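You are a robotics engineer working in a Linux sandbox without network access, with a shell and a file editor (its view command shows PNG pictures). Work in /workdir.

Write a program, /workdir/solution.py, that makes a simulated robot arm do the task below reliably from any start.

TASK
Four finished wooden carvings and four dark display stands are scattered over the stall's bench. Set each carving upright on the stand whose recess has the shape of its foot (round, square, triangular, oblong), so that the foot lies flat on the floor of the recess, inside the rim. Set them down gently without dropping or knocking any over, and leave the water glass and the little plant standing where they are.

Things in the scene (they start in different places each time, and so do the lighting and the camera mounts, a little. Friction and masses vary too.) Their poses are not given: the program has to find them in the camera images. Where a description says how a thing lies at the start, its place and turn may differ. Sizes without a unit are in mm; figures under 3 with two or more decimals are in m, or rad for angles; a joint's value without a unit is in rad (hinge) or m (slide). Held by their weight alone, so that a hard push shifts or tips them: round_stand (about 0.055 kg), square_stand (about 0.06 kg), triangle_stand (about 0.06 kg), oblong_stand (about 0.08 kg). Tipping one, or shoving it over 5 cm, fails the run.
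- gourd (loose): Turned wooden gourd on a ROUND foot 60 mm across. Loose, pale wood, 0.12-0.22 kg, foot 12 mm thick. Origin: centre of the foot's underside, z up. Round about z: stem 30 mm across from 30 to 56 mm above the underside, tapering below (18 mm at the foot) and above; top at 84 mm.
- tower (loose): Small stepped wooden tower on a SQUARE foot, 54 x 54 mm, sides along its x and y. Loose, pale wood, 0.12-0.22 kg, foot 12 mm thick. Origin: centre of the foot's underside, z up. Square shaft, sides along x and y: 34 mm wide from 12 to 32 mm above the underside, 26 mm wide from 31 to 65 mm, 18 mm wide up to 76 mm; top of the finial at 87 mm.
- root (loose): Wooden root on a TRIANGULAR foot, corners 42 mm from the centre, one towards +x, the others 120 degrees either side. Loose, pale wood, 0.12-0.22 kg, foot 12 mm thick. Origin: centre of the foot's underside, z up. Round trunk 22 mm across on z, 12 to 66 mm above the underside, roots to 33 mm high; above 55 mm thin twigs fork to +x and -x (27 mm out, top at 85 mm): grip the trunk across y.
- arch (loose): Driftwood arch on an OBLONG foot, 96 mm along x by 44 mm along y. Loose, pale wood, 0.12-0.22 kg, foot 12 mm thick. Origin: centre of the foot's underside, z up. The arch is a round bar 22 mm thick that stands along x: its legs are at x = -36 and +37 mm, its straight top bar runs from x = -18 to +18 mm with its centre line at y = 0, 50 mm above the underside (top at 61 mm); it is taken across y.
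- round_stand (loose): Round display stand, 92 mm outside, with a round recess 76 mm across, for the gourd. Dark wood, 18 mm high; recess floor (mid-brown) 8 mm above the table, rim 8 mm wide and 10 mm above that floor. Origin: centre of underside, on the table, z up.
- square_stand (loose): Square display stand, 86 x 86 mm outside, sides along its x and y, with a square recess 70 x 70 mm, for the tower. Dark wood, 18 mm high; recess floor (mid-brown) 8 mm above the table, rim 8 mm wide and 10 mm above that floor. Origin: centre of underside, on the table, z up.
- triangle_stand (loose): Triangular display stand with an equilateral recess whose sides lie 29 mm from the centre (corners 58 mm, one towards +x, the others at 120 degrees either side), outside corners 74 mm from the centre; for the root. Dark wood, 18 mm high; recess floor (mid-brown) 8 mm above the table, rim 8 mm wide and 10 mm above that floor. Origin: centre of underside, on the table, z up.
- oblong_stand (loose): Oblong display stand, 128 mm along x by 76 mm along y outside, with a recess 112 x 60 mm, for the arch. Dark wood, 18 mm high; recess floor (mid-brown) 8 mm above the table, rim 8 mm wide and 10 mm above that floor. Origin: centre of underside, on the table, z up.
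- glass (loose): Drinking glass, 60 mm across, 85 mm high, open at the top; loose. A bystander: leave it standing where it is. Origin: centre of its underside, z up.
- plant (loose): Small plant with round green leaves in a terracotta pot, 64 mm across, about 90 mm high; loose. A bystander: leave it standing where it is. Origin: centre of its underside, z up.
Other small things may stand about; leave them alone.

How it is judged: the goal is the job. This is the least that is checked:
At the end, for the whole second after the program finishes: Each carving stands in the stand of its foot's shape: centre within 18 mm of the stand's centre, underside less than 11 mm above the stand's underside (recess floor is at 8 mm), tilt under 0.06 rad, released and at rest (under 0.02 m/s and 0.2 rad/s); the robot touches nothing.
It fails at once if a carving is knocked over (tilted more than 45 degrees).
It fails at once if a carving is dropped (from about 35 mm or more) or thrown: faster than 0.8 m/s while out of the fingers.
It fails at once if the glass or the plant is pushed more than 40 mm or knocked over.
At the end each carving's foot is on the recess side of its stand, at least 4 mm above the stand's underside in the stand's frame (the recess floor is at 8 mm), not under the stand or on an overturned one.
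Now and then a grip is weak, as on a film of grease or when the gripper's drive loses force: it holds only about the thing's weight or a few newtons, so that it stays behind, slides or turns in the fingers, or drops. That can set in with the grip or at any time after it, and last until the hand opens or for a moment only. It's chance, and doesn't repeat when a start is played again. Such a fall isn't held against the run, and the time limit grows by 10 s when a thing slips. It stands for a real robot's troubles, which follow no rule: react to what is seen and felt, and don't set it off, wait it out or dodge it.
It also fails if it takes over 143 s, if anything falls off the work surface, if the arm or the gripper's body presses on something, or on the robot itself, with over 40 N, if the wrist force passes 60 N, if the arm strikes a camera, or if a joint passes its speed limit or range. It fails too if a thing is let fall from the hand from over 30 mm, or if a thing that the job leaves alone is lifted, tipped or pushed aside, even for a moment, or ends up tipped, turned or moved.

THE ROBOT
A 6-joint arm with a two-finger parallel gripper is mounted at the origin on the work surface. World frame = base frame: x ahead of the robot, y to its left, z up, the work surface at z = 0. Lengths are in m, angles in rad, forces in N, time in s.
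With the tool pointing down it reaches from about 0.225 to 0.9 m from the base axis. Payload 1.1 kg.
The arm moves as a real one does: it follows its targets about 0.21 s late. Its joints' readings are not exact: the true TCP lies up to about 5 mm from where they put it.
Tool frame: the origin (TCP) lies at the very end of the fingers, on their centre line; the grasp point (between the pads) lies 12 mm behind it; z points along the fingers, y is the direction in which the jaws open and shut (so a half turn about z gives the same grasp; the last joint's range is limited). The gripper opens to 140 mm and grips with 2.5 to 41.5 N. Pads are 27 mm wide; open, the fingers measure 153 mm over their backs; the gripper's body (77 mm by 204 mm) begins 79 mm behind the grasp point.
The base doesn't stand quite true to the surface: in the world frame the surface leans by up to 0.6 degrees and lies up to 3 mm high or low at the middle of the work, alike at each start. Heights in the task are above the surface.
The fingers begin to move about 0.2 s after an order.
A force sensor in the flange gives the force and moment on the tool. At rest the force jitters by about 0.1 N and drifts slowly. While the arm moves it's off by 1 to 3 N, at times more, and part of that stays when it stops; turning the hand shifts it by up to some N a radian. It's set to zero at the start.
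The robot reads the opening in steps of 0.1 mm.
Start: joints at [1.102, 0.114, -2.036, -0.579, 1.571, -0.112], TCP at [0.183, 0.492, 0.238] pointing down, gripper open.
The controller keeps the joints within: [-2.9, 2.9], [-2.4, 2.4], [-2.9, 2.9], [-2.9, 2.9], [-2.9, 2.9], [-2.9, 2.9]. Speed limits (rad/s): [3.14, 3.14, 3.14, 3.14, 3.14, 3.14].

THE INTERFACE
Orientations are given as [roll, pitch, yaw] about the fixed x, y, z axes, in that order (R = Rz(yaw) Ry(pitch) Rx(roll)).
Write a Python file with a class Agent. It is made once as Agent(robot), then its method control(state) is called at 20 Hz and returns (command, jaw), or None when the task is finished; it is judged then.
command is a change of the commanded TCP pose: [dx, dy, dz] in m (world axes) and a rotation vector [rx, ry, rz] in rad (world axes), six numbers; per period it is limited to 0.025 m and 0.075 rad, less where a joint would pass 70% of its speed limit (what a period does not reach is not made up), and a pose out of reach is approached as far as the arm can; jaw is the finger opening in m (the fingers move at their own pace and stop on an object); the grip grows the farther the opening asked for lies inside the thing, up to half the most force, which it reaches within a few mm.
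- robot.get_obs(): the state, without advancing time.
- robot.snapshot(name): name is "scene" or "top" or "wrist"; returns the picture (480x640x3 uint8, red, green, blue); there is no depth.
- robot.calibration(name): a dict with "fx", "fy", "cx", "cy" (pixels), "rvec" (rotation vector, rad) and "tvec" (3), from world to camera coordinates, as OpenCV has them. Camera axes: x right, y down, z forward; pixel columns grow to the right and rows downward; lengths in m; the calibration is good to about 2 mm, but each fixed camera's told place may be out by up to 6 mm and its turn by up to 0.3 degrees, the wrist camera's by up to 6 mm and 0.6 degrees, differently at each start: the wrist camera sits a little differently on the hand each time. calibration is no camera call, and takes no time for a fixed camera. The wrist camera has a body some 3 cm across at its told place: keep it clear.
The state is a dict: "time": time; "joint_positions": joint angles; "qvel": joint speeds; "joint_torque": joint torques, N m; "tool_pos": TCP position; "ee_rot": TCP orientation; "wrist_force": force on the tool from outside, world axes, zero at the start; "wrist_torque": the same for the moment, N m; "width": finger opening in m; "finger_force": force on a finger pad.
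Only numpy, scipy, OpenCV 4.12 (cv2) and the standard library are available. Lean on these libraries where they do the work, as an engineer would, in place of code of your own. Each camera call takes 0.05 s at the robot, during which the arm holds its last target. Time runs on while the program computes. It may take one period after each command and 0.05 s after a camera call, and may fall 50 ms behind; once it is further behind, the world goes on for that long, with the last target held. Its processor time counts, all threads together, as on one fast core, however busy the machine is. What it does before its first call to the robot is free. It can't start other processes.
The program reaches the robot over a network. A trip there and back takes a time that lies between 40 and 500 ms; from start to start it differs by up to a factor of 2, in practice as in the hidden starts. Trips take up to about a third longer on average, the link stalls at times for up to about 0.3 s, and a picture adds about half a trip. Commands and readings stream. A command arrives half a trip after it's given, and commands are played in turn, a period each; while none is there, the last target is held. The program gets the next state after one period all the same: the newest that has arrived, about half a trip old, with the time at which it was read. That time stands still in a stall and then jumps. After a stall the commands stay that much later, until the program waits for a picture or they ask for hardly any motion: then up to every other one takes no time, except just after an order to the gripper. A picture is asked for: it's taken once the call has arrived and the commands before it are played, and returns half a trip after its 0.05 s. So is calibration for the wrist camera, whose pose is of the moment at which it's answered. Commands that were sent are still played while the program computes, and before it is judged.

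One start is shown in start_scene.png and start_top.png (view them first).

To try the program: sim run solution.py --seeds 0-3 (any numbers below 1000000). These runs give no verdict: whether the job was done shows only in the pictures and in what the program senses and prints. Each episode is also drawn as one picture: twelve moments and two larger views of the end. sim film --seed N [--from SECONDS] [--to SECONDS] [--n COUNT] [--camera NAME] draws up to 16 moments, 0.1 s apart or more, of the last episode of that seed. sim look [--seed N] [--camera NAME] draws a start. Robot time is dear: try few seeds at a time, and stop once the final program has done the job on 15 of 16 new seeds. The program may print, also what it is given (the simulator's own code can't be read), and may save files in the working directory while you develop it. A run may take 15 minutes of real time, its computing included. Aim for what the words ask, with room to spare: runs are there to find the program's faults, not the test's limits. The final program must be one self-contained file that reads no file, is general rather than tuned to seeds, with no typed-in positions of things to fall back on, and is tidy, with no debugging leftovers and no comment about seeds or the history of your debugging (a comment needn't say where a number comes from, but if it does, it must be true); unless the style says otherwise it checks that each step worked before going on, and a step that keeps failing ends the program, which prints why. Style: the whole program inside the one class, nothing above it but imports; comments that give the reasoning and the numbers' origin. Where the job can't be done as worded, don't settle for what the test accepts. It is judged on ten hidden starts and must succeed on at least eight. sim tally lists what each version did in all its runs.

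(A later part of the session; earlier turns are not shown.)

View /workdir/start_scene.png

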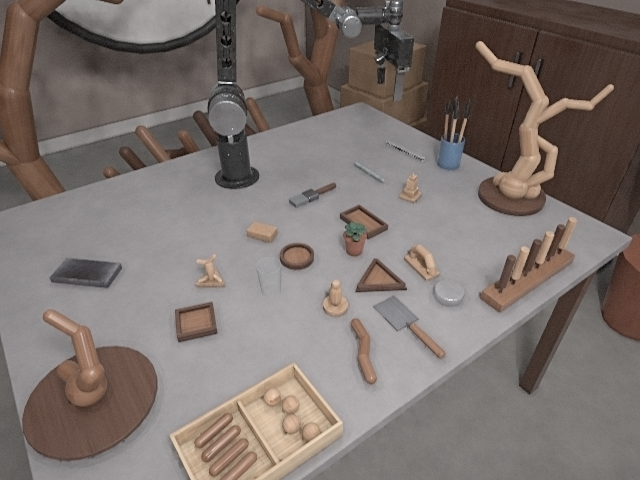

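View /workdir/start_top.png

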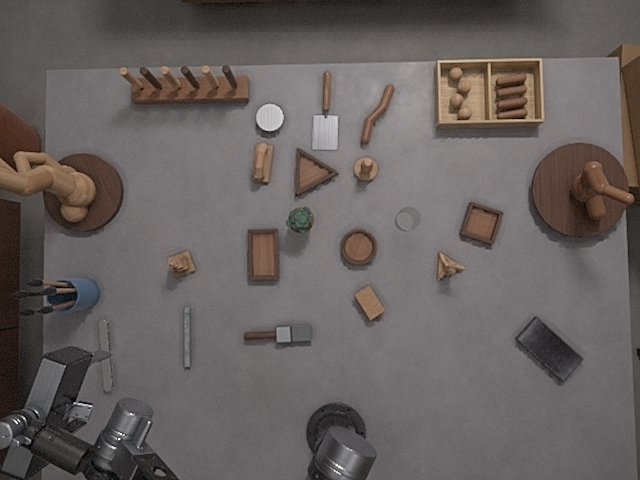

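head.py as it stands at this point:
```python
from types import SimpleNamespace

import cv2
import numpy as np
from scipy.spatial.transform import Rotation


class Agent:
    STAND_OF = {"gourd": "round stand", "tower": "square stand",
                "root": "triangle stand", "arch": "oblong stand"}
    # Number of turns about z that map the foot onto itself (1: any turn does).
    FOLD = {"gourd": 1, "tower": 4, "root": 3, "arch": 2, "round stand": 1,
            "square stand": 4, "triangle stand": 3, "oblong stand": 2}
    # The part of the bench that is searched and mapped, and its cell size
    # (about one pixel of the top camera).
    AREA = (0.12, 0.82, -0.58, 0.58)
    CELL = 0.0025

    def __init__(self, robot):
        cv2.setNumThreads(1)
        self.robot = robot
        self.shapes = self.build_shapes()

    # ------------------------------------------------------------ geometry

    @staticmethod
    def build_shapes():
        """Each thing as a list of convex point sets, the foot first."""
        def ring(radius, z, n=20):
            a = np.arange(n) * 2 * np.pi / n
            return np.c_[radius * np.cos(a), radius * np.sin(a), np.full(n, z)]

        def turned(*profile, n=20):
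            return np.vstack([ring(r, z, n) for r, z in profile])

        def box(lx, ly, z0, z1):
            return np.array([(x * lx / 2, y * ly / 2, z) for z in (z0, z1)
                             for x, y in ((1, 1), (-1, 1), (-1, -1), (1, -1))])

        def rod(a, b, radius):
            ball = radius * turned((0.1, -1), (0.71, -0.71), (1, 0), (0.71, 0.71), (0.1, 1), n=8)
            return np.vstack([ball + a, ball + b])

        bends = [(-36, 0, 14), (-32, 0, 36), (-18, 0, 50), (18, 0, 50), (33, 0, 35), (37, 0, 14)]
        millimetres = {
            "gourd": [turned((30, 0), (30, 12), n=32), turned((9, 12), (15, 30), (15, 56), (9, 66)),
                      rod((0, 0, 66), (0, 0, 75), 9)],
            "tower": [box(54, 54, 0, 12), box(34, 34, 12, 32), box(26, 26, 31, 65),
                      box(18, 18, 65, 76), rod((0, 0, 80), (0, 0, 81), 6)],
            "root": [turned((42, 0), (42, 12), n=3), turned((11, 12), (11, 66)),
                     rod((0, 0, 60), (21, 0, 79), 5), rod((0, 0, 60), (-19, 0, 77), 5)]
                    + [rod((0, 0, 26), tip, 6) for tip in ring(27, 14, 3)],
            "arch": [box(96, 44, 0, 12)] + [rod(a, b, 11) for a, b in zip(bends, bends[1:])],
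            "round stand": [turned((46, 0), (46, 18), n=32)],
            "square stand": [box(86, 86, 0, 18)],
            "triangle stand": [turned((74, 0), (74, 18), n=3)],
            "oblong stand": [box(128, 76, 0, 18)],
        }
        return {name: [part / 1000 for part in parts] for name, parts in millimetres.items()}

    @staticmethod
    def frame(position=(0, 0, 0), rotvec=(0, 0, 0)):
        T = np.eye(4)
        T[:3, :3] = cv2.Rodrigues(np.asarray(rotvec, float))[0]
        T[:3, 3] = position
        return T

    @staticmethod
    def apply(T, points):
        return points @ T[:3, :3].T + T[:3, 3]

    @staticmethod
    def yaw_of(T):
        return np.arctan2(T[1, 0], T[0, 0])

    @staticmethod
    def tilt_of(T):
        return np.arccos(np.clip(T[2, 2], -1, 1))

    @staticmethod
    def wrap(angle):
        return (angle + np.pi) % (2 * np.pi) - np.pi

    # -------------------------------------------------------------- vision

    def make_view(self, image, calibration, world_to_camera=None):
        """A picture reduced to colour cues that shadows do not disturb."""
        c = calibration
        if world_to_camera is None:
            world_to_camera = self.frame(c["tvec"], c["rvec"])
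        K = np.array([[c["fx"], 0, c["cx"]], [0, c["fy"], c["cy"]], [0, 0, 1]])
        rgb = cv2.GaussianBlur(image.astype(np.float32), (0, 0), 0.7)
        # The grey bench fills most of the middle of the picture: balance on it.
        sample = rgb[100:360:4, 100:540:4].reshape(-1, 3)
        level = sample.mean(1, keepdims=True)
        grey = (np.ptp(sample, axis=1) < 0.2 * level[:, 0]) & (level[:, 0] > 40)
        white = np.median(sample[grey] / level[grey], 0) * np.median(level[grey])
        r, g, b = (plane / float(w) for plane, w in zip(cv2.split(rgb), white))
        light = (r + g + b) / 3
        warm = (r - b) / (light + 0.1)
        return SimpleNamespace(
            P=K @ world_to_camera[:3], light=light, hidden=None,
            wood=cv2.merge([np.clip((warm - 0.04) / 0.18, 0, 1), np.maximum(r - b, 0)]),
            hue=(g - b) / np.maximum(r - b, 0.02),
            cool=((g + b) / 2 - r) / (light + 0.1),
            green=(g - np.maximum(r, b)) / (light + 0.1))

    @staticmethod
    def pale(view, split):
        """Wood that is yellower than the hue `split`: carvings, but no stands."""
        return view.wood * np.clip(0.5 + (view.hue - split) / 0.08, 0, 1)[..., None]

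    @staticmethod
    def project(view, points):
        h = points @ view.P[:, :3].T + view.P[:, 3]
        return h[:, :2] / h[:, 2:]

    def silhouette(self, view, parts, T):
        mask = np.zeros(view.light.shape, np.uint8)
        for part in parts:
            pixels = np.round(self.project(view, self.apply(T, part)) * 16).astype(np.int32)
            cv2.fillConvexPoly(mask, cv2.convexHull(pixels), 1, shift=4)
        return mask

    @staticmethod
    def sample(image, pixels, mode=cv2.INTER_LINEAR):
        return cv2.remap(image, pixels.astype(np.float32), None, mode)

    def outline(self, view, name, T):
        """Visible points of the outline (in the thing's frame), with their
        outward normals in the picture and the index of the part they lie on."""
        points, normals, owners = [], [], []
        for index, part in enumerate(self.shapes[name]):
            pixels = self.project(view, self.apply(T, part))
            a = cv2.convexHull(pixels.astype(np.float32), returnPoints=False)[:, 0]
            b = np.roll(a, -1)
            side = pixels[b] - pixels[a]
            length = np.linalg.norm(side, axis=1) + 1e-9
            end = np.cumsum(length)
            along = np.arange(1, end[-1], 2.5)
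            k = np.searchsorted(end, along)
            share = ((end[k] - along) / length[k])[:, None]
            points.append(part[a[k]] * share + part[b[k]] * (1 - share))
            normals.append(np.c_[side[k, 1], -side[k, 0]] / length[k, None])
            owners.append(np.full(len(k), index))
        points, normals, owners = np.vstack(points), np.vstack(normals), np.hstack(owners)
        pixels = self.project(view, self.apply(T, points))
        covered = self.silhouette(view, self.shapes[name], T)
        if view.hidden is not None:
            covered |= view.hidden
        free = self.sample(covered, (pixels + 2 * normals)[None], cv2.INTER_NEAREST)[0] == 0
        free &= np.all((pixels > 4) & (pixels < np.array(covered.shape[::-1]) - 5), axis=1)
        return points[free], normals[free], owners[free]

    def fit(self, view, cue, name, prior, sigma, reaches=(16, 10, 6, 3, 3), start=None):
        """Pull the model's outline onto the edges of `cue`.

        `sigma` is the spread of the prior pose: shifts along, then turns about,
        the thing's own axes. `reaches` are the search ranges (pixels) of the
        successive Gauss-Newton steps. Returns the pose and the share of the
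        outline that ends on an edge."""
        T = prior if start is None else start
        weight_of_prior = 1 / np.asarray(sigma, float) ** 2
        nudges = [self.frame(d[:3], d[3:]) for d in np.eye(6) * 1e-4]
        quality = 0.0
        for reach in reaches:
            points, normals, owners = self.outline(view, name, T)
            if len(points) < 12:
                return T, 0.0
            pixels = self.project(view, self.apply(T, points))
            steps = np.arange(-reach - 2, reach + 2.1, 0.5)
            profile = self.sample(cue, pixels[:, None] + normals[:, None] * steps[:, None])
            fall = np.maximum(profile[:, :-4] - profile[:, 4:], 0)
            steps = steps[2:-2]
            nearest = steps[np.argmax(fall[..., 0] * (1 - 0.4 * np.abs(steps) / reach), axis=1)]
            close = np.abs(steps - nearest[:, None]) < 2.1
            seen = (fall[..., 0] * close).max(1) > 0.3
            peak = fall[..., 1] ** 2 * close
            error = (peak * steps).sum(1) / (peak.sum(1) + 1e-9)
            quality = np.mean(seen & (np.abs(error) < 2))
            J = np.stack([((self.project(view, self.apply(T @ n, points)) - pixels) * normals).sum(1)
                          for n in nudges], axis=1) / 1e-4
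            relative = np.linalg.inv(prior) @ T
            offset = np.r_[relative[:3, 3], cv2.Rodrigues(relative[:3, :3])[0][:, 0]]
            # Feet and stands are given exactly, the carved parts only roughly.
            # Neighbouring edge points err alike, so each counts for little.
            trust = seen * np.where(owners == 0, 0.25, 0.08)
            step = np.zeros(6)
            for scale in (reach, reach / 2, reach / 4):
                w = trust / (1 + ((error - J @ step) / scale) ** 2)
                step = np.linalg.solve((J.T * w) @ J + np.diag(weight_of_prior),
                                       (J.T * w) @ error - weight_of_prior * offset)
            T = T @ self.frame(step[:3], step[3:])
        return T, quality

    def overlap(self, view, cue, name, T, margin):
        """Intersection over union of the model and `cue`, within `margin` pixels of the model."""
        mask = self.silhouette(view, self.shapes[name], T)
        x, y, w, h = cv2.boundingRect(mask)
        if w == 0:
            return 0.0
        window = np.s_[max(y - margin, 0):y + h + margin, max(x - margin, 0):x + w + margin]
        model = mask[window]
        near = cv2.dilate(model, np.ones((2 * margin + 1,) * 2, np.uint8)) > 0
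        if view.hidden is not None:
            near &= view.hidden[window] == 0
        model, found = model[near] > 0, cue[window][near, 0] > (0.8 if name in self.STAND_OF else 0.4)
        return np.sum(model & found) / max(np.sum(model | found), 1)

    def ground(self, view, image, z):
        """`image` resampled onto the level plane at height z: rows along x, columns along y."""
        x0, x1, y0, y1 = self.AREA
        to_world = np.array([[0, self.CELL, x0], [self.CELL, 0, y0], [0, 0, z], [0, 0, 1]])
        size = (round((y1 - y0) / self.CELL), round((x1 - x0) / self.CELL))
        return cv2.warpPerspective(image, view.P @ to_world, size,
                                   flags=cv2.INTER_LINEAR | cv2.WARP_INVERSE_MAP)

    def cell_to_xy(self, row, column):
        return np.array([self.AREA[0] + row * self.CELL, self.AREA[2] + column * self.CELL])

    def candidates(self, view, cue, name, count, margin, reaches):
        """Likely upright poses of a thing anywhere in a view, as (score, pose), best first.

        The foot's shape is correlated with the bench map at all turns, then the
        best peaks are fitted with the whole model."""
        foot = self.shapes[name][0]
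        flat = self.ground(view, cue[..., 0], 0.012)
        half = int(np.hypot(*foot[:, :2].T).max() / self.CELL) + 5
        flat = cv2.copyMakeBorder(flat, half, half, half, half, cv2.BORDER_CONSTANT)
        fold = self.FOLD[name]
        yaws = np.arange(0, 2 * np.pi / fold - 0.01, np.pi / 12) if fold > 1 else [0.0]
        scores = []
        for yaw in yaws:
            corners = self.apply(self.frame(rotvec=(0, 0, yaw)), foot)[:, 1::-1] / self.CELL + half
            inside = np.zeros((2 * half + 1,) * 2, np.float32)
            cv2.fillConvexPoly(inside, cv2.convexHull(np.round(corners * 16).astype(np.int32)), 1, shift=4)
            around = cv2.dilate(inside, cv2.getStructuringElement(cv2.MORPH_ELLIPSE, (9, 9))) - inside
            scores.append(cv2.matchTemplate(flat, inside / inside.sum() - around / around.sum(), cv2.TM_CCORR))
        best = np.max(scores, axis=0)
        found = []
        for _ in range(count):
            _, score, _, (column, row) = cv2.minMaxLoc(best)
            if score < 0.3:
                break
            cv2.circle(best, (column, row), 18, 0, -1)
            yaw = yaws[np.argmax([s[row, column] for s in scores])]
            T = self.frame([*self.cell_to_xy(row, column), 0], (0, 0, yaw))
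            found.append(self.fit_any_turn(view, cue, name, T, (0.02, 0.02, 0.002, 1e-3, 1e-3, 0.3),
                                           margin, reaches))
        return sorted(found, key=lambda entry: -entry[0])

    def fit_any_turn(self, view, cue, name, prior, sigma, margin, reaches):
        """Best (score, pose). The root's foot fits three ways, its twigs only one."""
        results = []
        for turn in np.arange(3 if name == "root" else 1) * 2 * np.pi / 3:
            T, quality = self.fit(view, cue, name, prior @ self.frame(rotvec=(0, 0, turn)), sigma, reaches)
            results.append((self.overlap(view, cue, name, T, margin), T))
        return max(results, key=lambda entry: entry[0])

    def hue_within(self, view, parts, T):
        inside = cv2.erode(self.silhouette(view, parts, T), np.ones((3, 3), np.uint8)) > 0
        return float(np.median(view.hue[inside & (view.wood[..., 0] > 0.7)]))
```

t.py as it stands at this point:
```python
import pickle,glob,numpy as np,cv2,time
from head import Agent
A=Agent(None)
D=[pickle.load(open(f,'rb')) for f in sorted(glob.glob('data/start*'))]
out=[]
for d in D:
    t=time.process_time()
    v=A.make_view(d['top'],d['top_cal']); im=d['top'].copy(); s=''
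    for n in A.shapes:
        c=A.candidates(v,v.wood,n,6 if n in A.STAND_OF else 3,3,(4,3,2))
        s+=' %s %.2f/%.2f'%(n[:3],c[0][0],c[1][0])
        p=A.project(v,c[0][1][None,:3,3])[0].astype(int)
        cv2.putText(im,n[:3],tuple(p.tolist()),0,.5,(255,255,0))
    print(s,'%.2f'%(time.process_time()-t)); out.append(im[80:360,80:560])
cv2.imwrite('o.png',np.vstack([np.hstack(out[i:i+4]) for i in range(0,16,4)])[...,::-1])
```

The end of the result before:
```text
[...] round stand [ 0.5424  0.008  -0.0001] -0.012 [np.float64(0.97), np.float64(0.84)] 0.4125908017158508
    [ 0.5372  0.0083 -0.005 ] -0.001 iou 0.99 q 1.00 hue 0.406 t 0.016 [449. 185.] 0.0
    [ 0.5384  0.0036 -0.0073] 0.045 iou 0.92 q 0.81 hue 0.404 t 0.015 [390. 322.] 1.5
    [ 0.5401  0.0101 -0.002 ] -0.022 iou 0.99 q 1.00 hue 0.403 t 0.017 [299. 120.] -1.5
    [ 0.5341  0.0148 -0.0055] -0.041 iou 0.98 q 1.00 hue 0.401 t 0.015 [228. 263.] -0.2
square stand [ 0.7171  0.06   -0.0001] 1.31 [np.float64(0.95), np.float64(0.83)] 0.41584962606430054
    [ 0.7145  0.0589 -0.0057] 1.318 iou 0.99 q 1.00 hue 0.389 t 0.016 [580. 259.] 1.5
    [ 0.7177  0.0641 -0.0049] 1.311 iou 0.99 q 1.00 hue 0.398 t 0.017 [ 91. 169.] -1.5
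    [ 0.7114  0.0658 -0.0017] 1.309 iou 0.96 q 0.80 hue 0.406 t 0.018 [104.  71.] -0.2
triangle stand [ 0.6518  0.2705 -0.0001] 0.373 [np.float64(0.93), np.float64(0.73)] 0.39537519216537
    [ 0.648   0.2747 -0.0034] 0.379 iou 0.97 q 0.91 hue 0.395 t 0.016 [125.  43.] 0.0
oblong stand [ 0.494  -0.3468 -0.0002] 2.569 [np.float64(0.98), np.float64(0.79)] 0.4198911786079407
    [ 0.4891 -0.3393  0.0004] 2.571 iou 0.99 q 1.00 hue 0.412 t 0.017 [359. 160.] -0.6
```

```bash
cd /workdir; python3 - <<'E'
s=open('head.py').read()
s=s.replace("(view.hue - split) / 0.08","(view.hue - split) / 0.05").replace("(0.8 if name in self.STAND_OF else 0.4)","(0.7 if name in self.STAND_OF else 0.4)")
s=s.replace("from types import SimpleNamespace\n","from itertools import combinations, product\nfrom types import SimpleNamespace\n")
s=s.replace("from scipy.spatial.transform import Rotation\n","from scipy.ndimage import distance_transform_edt, gaussian_filter1d\nfrom scipy.sparse import coo_matrix\nfrom scipy.sparse.csgraph import dijkstra\nfrom scipy.spatial.transform import Rotation\n")
a=s.index("    def __init__"); b=s.index("    # ------------------------------------------------------------ geometry")
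s=s[:a].rstrip()+'''

    # Where each carving is taken: (height of the fingertips above its underside,
    # its width there). The tips stay above the tower's step (32 mm) and the
    # root's roots (33 mm) even if the camera's told height is 6 mm out.
    GRIP = {"gourd": (0.028, 0.030), "tower": (0.040, 0.026),
            "root": (0.040, 0.022), "arch": (0.031, 0.022)}
    FLOOR = 0.008        # recess floor above the stand's underside
    LOOK_HEIGHT = 0.135  # fingertips clear the tallest things (90 mm) with room
    CARRY_HEIGHT = 0.108  # of the foot, clearing the same things
    PERIOD = 0.05
    ATTEMPTS = 4

    class Failure(Exception):
        """A step keeps failing: the program ends."""

    class Slip(Exception):
        """The carving is no longer held as it was taken."""

    def __init__(self, robot):
        cv2.setNumThreads(1)
        self.robot = robot
        self.shapes = self.build_shapes()
        self.state = None
        self.target = None      # commanded hand pose, see hand_frame()
        self.jaw = 0.14
        self.held_width = None  # finger opening while a carving is held
        self.poses = {}         # latest pose of each carving and stand
        self.script = self.run()

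    def control(self, state):
        self.state = state
        try:
            command = next(self.script, None)
        except self.Failure as failure:
            print(f"Stopped: {failure}")
            return None
        return None if command is None else (command, self.jaw)

    def report(self, text):
        print(f"{self.state['time']:6.1f} s  {text}")

'''+s[b:]
open('head.py','w').write(s)
E
cat > tail.py <<'E'

    def fixed_view(self, camera):
        return self.make_view(self.robot.snapshot(camera), self.robot.calibration(camera))

    def wrist_view(self):
        """A wrist picture, with the hand's own parts marked as hidden. The arm must be at rest."""
        image = self.robot.snapshot("wrist")
        self.state = self.robot.get_obs()
        hand = self.measured_hand()
        view = self.make_view(image, self.wrist_calibration, np.linalg.inv(hand @ self.mount))
        view.hand = hand
        # The fingers are plates 27 mm wide that thicken towards their carriages;
        # these, and the gripper's body, fill the bottom of the picture.
        gap = self.state["width"] / 2
        fingers = [np.array([(x, side * y, z) for x in (-0.0145, 0.0145)
                             for y, z in ((gap, 0), (gap + 0.007, 0), (gap, -0.08), (gap + 0.013, -0.08))])
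                   for side in (-1, 1)]
        view.hidden = cv2.dilate(self.silhouette(view, fingers, hand), np.ones((9, 7), np.uint8))
        view.hidden[412:] = 1
        return view

    # -------------------------------------------------------------- motion

    def hand_frame(self, pose):
        """A hand pose is (x, y, z, lean about x, lean about y, yaw); no lean is straight down."""
        return (self.frame(pose[:3], (pose[3], pose[4], 0))
                @ self.frame(rotvec=(0, 0, pose[5])) @ self.frame(rotvec=(np.pi, 0, 0)))

    def hand_pose(self, T):
        """The inverse of hand_frame(). The yaw is counted from the arm's own
        direction, so that moving between two poses never winds up the last joint."""
        axis = np.array([T[1, 2], -T[0, 2], 0])
        lean = axis / max(np.linalg.norm(axis), 1e-9) * np.arccos(np.clip(-T[2, 2], -1, 1))
        bearing = np.arctan2(T[1, 3], T[0, 3])
        yaw = self.yaw_of(self.frame(rotvec=-lean) @ T)
        return np.r_[T[:3, 3], lean[:2], bearing + self.wrap(yaw - bearing)]

    def measured_hand(self):
        return self.frame(self.state["tool_pos"], Rotation.from_euler("xyz", self.state["ee_rot"]).as_rotvec())

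    def step(self, pose):
        """One control period. While a carving is held, closing fingers mean that it is sliding out."""
        turn = self.hand_frame(pose)[:3, :3] @ self.hand_frame(self.target)[:3, :3].T
        command = np.r_[pose[:3] - self.target[:3], cv2.Rodrigues(turn)[0][:, 0]]
        self.target = np.array(pose)
        yield command
        if self.held_width is not None and self.state["width"] < self.held_width - 0.004:
            raise self.Slip("it slid out of the fingers")

    def pause(self, seconds):
        for _ in range(round(seconds / self.PERIOD)):
            yield from self.step(self.target)

    def settle(self):
        """Wait until the lagging arm has come to rest on its target."""
        for _ in range(50):
            yield from self.step(self.target)
            error = self.hand_pose(self.measured_hand()) - self.target
            if (np.abs(self.state["qvel"]).max() < 0.012 and np.abs(error[:3]).max() < 0.002
                    and np.abs(error[3:]).max() < 0.01):
                return
        # The controller drops what a period does not reach: count on from where the arm is.
        self.target = self.hand_pose(self.measured_hand())

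    def follow(self, poses, speed, acceleration=0.8):
        """Move through hand poses with a trapezoidal speed profile."""
        poses = np.vstack([self.target, poses])
        change = np.diff(poses, axis=0)
        # Turns count as travel, scaled to reach 1.2 rad/s (the limit is 1.5).
        length = np.maximum(np.linalg.norm(change[:, :3], axis=1),
                            np.linalg.norm(change[:, 3:], axis=1) * speed / 1.2)
        along = np.r_[0, np.cumsum(length + 1e-9)]
        top = min(speed, np.sqrt(along[-1] * acceleration))
        ramp = top / acceleration
        count = int((along[-1] / top + ramp) / self.PERIOD) + 1
        time = (np.arange(count) + 0.5) * self.PERIOD
        progress = np.cumsum(np.minimum(np.minimum(time, time[::-1]), ramp))
        for s in progress / progress[-1] * along[-1]:
            yield from self.step(np.array([np.interp(s, along, column) for column in poses.T]))

    def rise_to(self, z, speed=0.2):
        yield from self.follow([np.r_[self.target[:2], z, self.target[3:]]], speed)

    def swing_to(self, pose):
        """Move the empty hand along an arc round the base, which keeps it within reach, and stop."""
        poses = np.linspace(self.target, pose, 20)
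        ends = poses[[0, -1]]
        radius = np.linspace(*np.hypot(ends[:, 0], ends[:, 1]), 20)
        bearing = np.linspace(*np.arctan2(ends[:, 1], ends[:, 0]), 20)
        poses[:, 0], poses[:, 1] = radius * np.cos(bearing), radius * np.sin(bearing)
        yield from self.follow(poses, 0.35)
        yield from self.settle()

    def lower_to_contact(self, expected_z, below):
        """Go straight down until something pushes back, or to `below` under the
        height where that is expected. Returns the height of contact, or None."""
        forces = []
        contact = None
        while contact is None and self.target[2] > expected_z - below:
            # The arm runs on for some 0.3 s after a touch, so the last stretch is slow.
            speed = 0.03 if self.target[2] > expected_z + 0.003 else 0.008
            yield from self.step(self.target - [0, 0, speed * self.PERIOD, 0, 0, 0])
            forces.append(self.state["wrist_force"][2])
            # The sensor's offset wanders, so a touch is a rise over the recent readings.
            if len(forces) > 4 and forces[-1] - np.median(forces[-20:-3]) > 2.5:
                contact = self.state["tool_pos"][2]
        if contact is not None:
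            yield from self.step(np.r_[self.target[:2], contact, self.target[3:]])
        yield from self.pause(0.2)
        return contact

    def move_jaws(self, opening):
        """Order an opening and wait until the fingers have reached it or stopped on something."""
        self.jaw = opening
        widths = []
        for _ in range(80):
            yield from self.step(self.target)
            widths.append(self.state["width"])
            stopped = len(widths) > 4 and np.ptp(widths[-4:]) < 0.0003
            if abs(widths[-1] - opening) < 0.001:
                return
            if stopped and widths[-1] > opening and self.state["finger_force"] > 1:
                return

    # -------------------------------------------------------------- survey

    def bench_height(self, xy):
        return float(self.bench @ np.r_[1, xy[0] - 0.5, xy[1]])

    def identify_things(self, top):
        """Give each of the eight shapes its own place in the top picture, with the best total fit."""
        for group in (list(self.STAND_OF.values()), list(self.STAND_OF)):
            options = []
            for name in group:
                found = self.candidates(top, top.wood, name, 6 if name in self.STAND_OF else 4, 3, (4, 3, 2))
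                options.append([(score, T) for score, T in found if score > 0.6 and all(
                    self.distance(T, other) > 0.04 for other in self.poses.values())])
            choices = [choice for choice in product(*options) if all(
                self.distance(a[1], b[1]) > 0.04 for a, b in combinations(choice, 2))]
            if not choices:
                raise self.Failure(f"the top camera does not show all of: {', '.join(group)}")
            best = max(choices, key=lambda choice: sum(score for score, _ in choice))
            self.poses.update((name, T) for name, (_, T) in zip(group, best))

    def measure_stand(self, name, yaw):
        """Look at a stand from straight above it. Returns the view."""
        for _ in range(3):
            guess = self.poses[name]
            yield from self.swing_to(np.r_[guess[:2, 3], self.LOOK_HEIGHT, 0, 0, yaw])
            view = self.wrist_view()
            T, quality = self.fit(view, view.wood, name, guess, (0.02, 0.02, 0.01, 0.005, 0.005, 0.2),
                                  (26, 16, 8, 4, 3))
            self.poses[name] = T
            if quality > 0.7:
                return view
        raise self.Failure(f"the {name} does not show clearly in the wrist camera")

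    def survey(self):
        """Find everything in the top picture, then measure the stands from close by."""
        self.home = self.target.copy()
        self.wrist_calibration = c = self.robot.calibration("wrist")
        self.mount = np.linalg.inv(self.frame(c["tvec"], c["rvec"]) @ self.measured_hand())
        top = self.fixed_view("top")
        self.identify_things(top)
        from_top = dict(self.poses)
        stands = sorted(self.STAND_OF.values(), key=lambda name: -self.bearing(self.poses[name]))

        # An error in the wrist camera's place turns with the hand while a stand
        # stays put, so two looks from opposite turns of the hand reveal it.
        first = stands[0]
        yaws = self.bearing(self.poses[first]) + np.array([1.1, -1.1])
        hands, places = [], []
        for yaw in yaws:
            view = yield from self.measure_stand(first, yaw)
            hands.append(view.hand[:2, :2])
            places.append(self.poses[first][:2, 3].copy())
        error = np.linalg.solve(hands[0] - hands[1], places[0] - places[1])
        if np.linalg.norm(error) > 0.016:
            raise self.Failure("the two calibration looks disagree by more than the camera's mount allows")
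        self.mount[:2, 3] -= error
        self.poses[first][:2, 3] -= hands[1] @ error
        hues = [self.hue_within(view, self.shapes[first], self.poses[first])]
        for name in stands[1:]:
            bearing = self.bearing(self.poses[name])
            view = yield from self.measure_stand(name, np.clip(self.target[5], bearing - 1.1, bearing + 1.1))
            hues.append(self.hue_within(view, self.shapes[name], self.poses[name]))
        # In the wrist pictures the carvings' hue lies about 0.12 above the stands'.
        self.split = np.median(hues) + 0.065

        # The stands give the plane of the bench (slopes drawn towards level) and
        # the offset of the top camera, both as the hand sees them.
        places = np.array([self.poses[name][:3, 3] for name in stands])
        A = np.c_[np.ones(4), places[:, 0] - 0.5, places[:, 1]]
        self.bench = np.linalg.solve(A.T @ A + np.diag([0, 0.01, 0.01]), A.T @ places[:, 2])
        offset = np.mean([self.poses[name][:2, 3] - from_top[name][:2, 3] for name in stands], axis=0)
        self.top_shift = self.frame([*-offset, 0])
        top.P = top.P @ self.top_shift
        for name in self.STAND_OF:
            self.poses[name][:2, 3] += offset
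            self.poses[name][2, 3] = self.bench_height(self.poses[name][:2, 3])
        self.map_bench(top)
        self.report(f"found all four pairs; wrist camera corrected by {np.round(error * 1000, 1)} mm")

    def map_bench(self, top):
        """Maps of what else is on the bench. They only steer choices between
        routes and grips that all clear the glass and the plant by their sizes."""
        own = np.zeros(top.light.shape, np.uint8)
        for name, T in self.poses.items():
            own |= self.silhouette(top, self.shapes[name], T)
        others = cv2.dilate(own, np.ones((9, 9), np.uint8)) == 0
        wood = top.wood[..., 0] > 0.5
        contrast = cv2.morphologyEx(np.log(top.light + 0.05), cv2.MORPH_GRADIENT, np.ones((3, 3), np.uint8))
        things = ((wood | (contrast > 0.2)) & others).astype(np.float32)
        self.clutter = self.ground(top, things, 0.01) > 0.5
        # Wood too large to be one of ours is an exhibit, which may be as tall as the gripper's body.
        _, labels, stats, _ = cv2.connectedComponentsWithStats((wood & others).astype(np.uint8))
        large = (stats[labels, cv2.CC_STAT_AREA] > 1500) & (labels > 0)
        self.exhibits = self.ground(top, large.astype(np.float32), 0.08) > 0.5

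        # The plant is the greenest patch. The glass is a faintly bluish ring without hard edges.
        green = cv2.blur(self.ground(top, np.maximum(top.green, 0), 0.08), (17, 17))
        plant = self.cell_to_xy(*np.unravel_index(np.argmax(green), green.shape))
        plain = cv2.dilate((wood | (top.green > 0.05) | (contrast > 0.45)).astype(np.uint8),
                           np.ones((5, 5), np.uint8)) == 0
        cool = self.ground(top, np.clip(top.cool, -0.002, 0.015) * plain, 0.07)
        radius = np.hypot(*np.mgrid[-18:19, -18:19]) * self.CELL
        wall = (radius > 0.020) & (radius < 0.031)
        rest = (radius < 0.010) | ((radius > 0.035) & (radius < 0.045))
        score = cv2.filter2D(cool, -1, wall / wall.sum() - rest / rest.sum())
        score[self.ground(top, cv2.blur(plain.astype(np.float32), (21, 21)), 0.07) < 0.85] = 0
        glass = self.cell_to_xy(*np.unravel_index(np.argmax(score), score.shape))
        self.bystanders = [(plant, 0.042), (glass, 0.032)]

    # ------------------------------------------------------------ planning

    @staticmethod
    def distance(A, B):
        return np.hypot(*(A[:2, 3] - B[:2, 3]))

    @staticmethod
    def bearing(T):
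        return np.arctan2(T[1, 3], T[0, 3])

    def foot_radius(self, name):
        return np.hypot(*self.shapes[name][0][:, :2].T).max()

    def tall_things(self, but):
        """(centre, radius) of all that stands as high as the fingers, except one carving."""
        return self.bystanders + [(self.poses[name][:2, 3], self.foot_radius(name) * 0.7)
                                  for name in self.STAND_OF if name != but]

    def awkwardness(self, name, pose):
        """Cost of a hand pose at a carving: fingers near tall things, body or
        camera over exhibits, last joint near the end of its range."""
        T = self.hand_frame(pose)
        fingers = self.apply(T, np.array([(x, y, 0) for x in (-0.014, 0.014) for y in (-0.036, 0.036)]))
        gap = min(np.linalg.norm(fingers[:, :2] - centre, axis=1).min() - radius
                  for centre, radius in self.tall_things(name))
        body = self.apply(T, np.array([(x, y, 0) for x in (-0.04, 0, 0.04) for y in (-0.11, 0.11)] + [(0.1, 0, 0)]))
        cells = np.round((body[:, :2] - self.cell_to_xy(0, 0)) / self.CELL).astype(int)
        rows, columns = np.clip(cells, 0, np.array(self.exhibits.shape) - 1).T
        twist = abs(pose[5] - self.bearing(T))
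        return (150 * max(0.03 - gap, 0) + self.exhibits[rows, columns].sum()
                + 0.3 * twist + 100 * max(twist - 2.1, 0))

    def best_hand_pose(self, name, T, hold, fold):
        """The hand pose that has a carving, held as `hold`, at T or one of T's
        `fold` equal turns. Returns it with that turn of T."""
        count = fold if fold > 1 else 24
        turns = [T @ self.frame(rotvec=(0, 0, 2 * np.pi * k / count)) for k in range(count)]
        options = [(self.hand_pose(turn @ np.linalg.inv(hold)), turn) for turn in turns]
        return min(options, key=lambda option: self.awkwardness(name, option[0])
                   + 0.4 * abs(option[0][5] - self.target[5]))

    def route(self, name, goal):
        """A way to `goal` that keeps the carving over bare bench where it can,
        so that it would land flat, and on nothing, if it slipped."""
        occupied = self.clutter.astype(np.uint8)
        for other, T in self.poses.items():
            if other not in (name, self.STAND_OF[name]):
                cells = (self.apply(T, self.shapes[other][0])[:, :2] - self.cell_to_xy(0, 0)) / self.CELL
                cv2.fillConvexPoly(occupied, cv2.convexHull(np.round(cells[:, ::-1]).astype(np.int32)), 1)
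        reach = self.foot_radius(name)
        free = distance_transform_edt(occupied == 0)[::4, ::4] * self.CELL
        xy = np.moveaxis(np.indices(free.shape), 0, -1) * 4 * self.CELL + self.cell_to_xy(0, 0)
        cost = 1 + 5 * np.clip((reach + 0.005 - free) / 0.02, 0, 1)
        for centre, radius in self.tall_things(name):
            cost += 15 * np.clip((reach + radius + 0.015 - np.linalg.norm(xy - centre, axis=2)) / 0.03, 0, 2)
        # Keep to where the arm moves freely, and the body away from the exhibits.
        cost += 50 * (np.abs(np.linalg.norm(xy, axis=2) - 0.52) > 0.22)
        cost += 10 * (distance_transform_edt(~self.exhibits)[::4, ::4] * self.CELL < 0.08)
        index = np.arange(cost.size).reshape(cost.shape)
        tails, heads, weights = [], [], []
        for dr, dc in ((0, 1), (1, 0), (1, 1), (1, -1), (1, 2), (2, 1), (1, -2), (2, -1)):
            a = index[:-2, 2:-2].ravel()
            b = a + dr * cost.shape[1] + dc
            tails.append(a)
            heads.append(b)
            weights.append((cost.flat[a] + cost.flat[b]) * np.hypot(dr, dc))
        graph = coo_matrix((np.hstack(weights), (np.hstack(tails), np.hstack(heads))), shape=(cost.size,) * 2)
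        xy = xy.reshape(-1, 2)
        start, end = (np.argmin(np.linalg.norm(xy - pose[:2], axis=1)) for pose in (self.target, goal))
        _, towards_end = dijkstra(graph.tocsr(), directed=False, indices=end, return_predecessors=True)
        nodes = [start]
        while towards_end[nodes[-1]] >= 0:
            nodes.append(towards_end[nodes[-1]])
        # Repeating the ends pins them through the smoothing.
        way = np.vstack([[self.target[:2]] * 7, xy[nodes[1:-1]], [goal[:2]] * 7])
        way = gaussian_filter1d(way, 1.5, axis=0, mode="nearest")
        along = np.r_[0, np.cumsum(np.linalg.norm(np.diff(way, axis=0), axis=1) + 1e-9)]
        poses = self.target + np.outer(along / along[-1], goal - self.target)
        poses[:, :2] = way
        return poses

    # ------------------------------------------------------------ handling

    def nominal_hold(self, name):
        """The carving's pose in the hand's frame when it is taken as planned."""
        return self.frame((0, 0, self.GRIP[name][0]), (np.pi, 0, 0))

    def grip_pose(self, name):
        fold = 2 if name == "root" else self.FOLD[name]
        return self.best_hand_pose(name, self.poses[name], self.nominal_hold(name), fold)[0]

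    def above(self, pose):
        return np.r_[pose[:2], self.LOOK_HEIGHT, 0, 0, pose[5]]

    def see_carving(self, view, name, disturbed):
        """Update a carving's pose from a wrist view; True if the model fits.
        One that has been handled may lean, or stand on something."""
        cue = self.pale(view, self.split)
        prior = self.poses[name].copy()
        if disturbed:
            sigma = (0.02, 0.02, 0.008, 0.1, 0.1, 0.3)
        else:
            prior[2, 3] = self.bench_height(prior[:2, 3])
            sigma = (0.02, 0.02, 0.0007, 0.003, 0.003, 0.3)
        score, T = self.fit_any_turn(view, cue, name, prior, sigma, 5, (20, 12, 6, 3, 3))
        if score < 0.8:
            return False
        self.poses[name] = T
        return True

    def line_up(self, name, disturbed):
        """Bring the open fingers straight above a carving. Returns the grip pose, or None if it is not there."""
        self.jaw = self.GRIP[name][1] + 0.022
        grip = self.grip_pose(name)
        for _ in range(3):
            yield from self.swing_to(self.above(grip))
            yield from self.move_jaws(self.jaw)
            if not self.see_carving(self.wrist_view(), name, disturbed):
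                return None
            if self.tilt_of(self.poses[name]) < 0.07:
                self.poses[name] = self.frame(self.poses[name][:3, 3], (0, 0, self.yaw_of(self.poses[name])))
            grip = self.grip_pose(name)
            # The camera's correction holds best for a thing right under the hand.
            if np.hypot(*(grip - self.target)[:2]) < 0.02 and abs(grip[5] - self.target[5]) < 0.6:
                break
        return grip

    def see_in_hand(self, name, hold):
        """How the carving sits in the hand now. The pads leave it free to slide
        along them and to swing about the line between them."""
        view = self.wrist_view()
        cue = self.pale(view, self.split)
        # The stand's or the bench's colour behind the carving does not pass for pale.
        T, quality = self.fit(view, cue, name, view.hand @ hold, (0.004, 0.004, 0.008, 0.03, 0.06, 0.03),
                              (20, 12, 6, 3, 3))
        if quality < 0.5:
            raise self.Slip("it is not in the hand as it was taken")
        return np.linalg.inv(view.hand) @ T

    def pick(self, name, grip):
        """Take the carving and lift it just clear. Returns its pose in the hand."""
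        approach = self.hand_frame(grip) @ self.frame((0, 0, -0.065))
        yield from self.follow([self.hand_pose(approach)], 0.15)
        yield from self.follow([grip], 0.12)
        yield from self.settle()
        width = self.GRIP[name][1]
        yield from self.move_jaws(width - 0.012)
        yield from self.pause(0.15)
        if abs(self.state["width"] - width) > 0.005:
            raise self.Slip(f"the fingers closed to {self.state['width'] * 1000:.0f} mm")
        self.held_width = self.state["width"]
        before = self.see_in_hand(name, self.nominal_hold(name))
        yield from self.rise_to(grip[2] + 0.015, 0.08)
        yield from self.settle()
        after = self.see_in_hand(name, before)
        if np.linalg.norm((after - before)[:3, 3]) > 0.005:
            yield from self.lower_to_contact(grip[2] + (after - before)[2, 3], 0.002)
            raise self.Slip("it did not rise with the hand")
        return after

    def place(self, name, hold):
        """Carry the held carving to its stand and set it on the recess floor."""
        stand = self.poses[self.STAND_OF[name]]
        seat = self.frame(stand[:3, 3] + [0, 0, self.FLOOR], (0, 0, self.yaw_of(stand)))
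        goal, seat = self.best_hand_pose(name, seat, self.steadied(hold), self.FOLD[name])
        height = self.CARRY_HEIGHT + hold[2, 3]
        yield from self.rise_to(height + self.bench_height(self.target[:2]))
        yield from self.follow(self.route(name, np.r_[goal[:2], height + stand[2, 3], goal[3:]]), 0.25, 0.5)
        yield from self.settle()
        # Look again before coming down, and once more 12 mm above the rim.
        hold = self.see_in_hand(name, hold)
        goal = self.hand_pose(seat @ np.linalg.inv(self.steadied(hold)))
        yield from self.follow([goal + [0, 0, 0.022, 0, 0, 0]], 0.15)
        yield from self.settle()
        hold = self.see_in_hand(name, hold)
        goal = self.hand_pose(seat @ np.linalg.inv(self.steadied(hold)))
        yield from self.follow([goal + [0, 0, 0.018, 0, 0, 0]], 0.05)
        contact = yield from self.lower_to_contact(goal[2], 0.008)
        self.report(f"{name}: contact {None if contact is None else round((contact-goal[2])*1000,1)}")
        self.poses[name] = self.hand_frame(self.target) @ hold

    def steadied(self, hold):
        """`hold` without a lean so small that it is measuring noise."""
        upright = self.frame(rotvec=(np.pi, 0, 0))
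        relative = upright @ hold
        if self.tilt_of(relative) > 0.05:
            return hold
        return upright @ self.frame(relative[:3, 3], (0, 0, self.yaw_of(relative)))

    def let_go(self, name):
        """Open the fingers and draw them back along themselves."""
        self.held_width = None
        yield from self.move_jaws(self.GRIP[name][1] + 0.022)
        if self.target[2] < self.LOOK_HEIGHT:
            back = self.hand_pose(self.hand_frame(self.target) @ self.frame((0, 0, -0.06)))
            yield from self.follow([back, self.above(back)], 0.2)
        yield from self.settle()

    def is_seated(self, name):
        """From above: does the carving stand level, inside the rim of its stand?"""
        view = self.wrist_view()
        if not self.see_carving(view, name, True):
            return False
        stand, T = self.STAND_OF[name], self.poses[name]
        view.hidden |= cv2.dilate(self.silhouette(view, self.shapes[name], T), np.ones((9, 9), np.uint8))
        S, quality = self.fit(view, view.wood, stand, self.poses[stand], (0.01, 0.01, 0.002, 0.005, 0.005, 0.2))
        if quality > 0.6:
            self.poses[stand] = S
        # How far the foot's corners lie inside the stand's outline, whose rim is 8 mm wide.
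        corners = self.apply(np.linalg.inv(self.poses[stand]) @ T, self.shapes[name][0])
        outline = cv2.convexHull(self.shapes[stand][0][:, :2].astype(np.float32))
        gap = min(cv2.pointPolygonTest(outline, corner[:2].tolist(), True) for corner in corners) - 0.008
        self.report(f"{name}: {gap * 1000:.1f} mm from the rim, lean {self.tilt_of(T):.3f} rad")
        return gap > -0.001 and self.tilt_of(T) < 0.09

    def search(self, name):
        """Find a carving that has slipped: below the hand, or else with the arm out of the top camera's way."""
        self.jaw = 0.14
        others = [T for other, T in self.poses.items() if other in self.STAND_OF and other != name]
        for camera in ("wrist", "top"):
            if camera == "wrist":
                yield from self.swing_to(np.r_[self.poses[name][:2, 3], 0.19, 0, 0, self.target[5]])
                yield from self.move_jaws(self.jaw)
                view = self.wrist_view()
                found = self.candidates(view, self.pale(view, self.split), name, 4, 5, (12, 8, 4, 3))
            else:
                yield from self.swing_to(self.home)
                view = self.fixed_view("top")
                view.P = view.P @ self.top_shift
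                found = self.candidates(view, view.wood, name, 6, 3, (4, 3, 2))
            for score, T in found:
                if score > 0.7 and all(self.distance(T, other) > 0.035 for other in others):
                    self.poses[name] = T
                    return
        raise self.Failure(f"the {name} is not standing anywhere in sight")

    def display(self, name):
        """Get one carving into its stand, starting over from wherever a slip leaves it."""
        for attempt in range(self.ATTEMPTS):
            grip = yield from self.line_up(name, attempt > 0)
            if grip is None:
                yield from self.search(name)
                continue
            if attempt > 0 and self.distance(self.poses[name], self.poses[self.STAND_OF[name]]) < 0.08:
                if self.is_seated(name):
                    return
            try:
                hold = yield from self.pick(name, grip)
                yield from self.place(name, hold)
            except self.Slip as slip:
                self.report(f"{name}: {slip}")
                self.poses[name][:2, 3] = self.state["tool_pos"][:2]
                yield from self.let_go(name)
                yield from self.search(name)
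                continue
            yield from self.let_go(name)
            if self.is_seated(name):
                return
        raise self.Failure(f"the {name} is not in its stand after {self.ATTEMPTS} attempts")

    def run(self):
        self.target = self.hand_pose(self.measured_hand())
        yield from self.survey()
        waiting = list(self.STAND_OF)
        while waiting:
            name = min(waiting, key=lambda name: self.distance(self.poses[name], self.measured_hand()))
            waiting.remove(name)
            yield from self.display(name)
        self.report("all four carvings stand in their stands")
E
cat head.py tail.py > solution.py
cat > t.py <<'E'
import pickle,glob,numpy as np,cv2,time
from solution import Agent
D=[pickle.load(open(f,'rb')) for f in sorted(glob.glob('data/start*'))]
out=[]
for d in D:
    A=Agent(None);t=time.process_time()
    v=A.make_view(d['top'],d['top_cal']); im=d['top'].copy()
    A.identify_things(v);A.map_bench(v)
    for n,T in A.poses.items():
        p=A.project(v,T[None,:3,3])[0].astype(int)
        cv2.putText(im,n[:3],tuple(p.tolist()),0,.5,(255,255,0))
    for c,r in A.bystanders: cv2.circle(im,tuple(A.project(v,np.r_[c,.07][None])[0].round().astype(int).tolist()),18,(255,0,0))
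    t1=time.process_time()
    for n,s in A.STAND_OF.items():
        A.target=np.r_[A.poses[n][:3,3],0,0,0]
        w=A.route(n,np.r_[A.poses[s][:3,3],0,0,0])
        cv2.polylines(im,[A.project(v,w[:,:3]).round().astype(np.int32)],False,(0,255,255))
    print('%.2f %.2f'%(t1-t,time.process_time()-t1)); out.append(im[100:380,80:560])
cv2.imwrite('o.png',np.vstack([np.hstack(out[i:i+4]) for i in range(0,16,4)])[...,::-1])
E
python3 t.py | tail -2
```

```text
0.66 0.10
0.69 0.09
```

View /workdir/o.png

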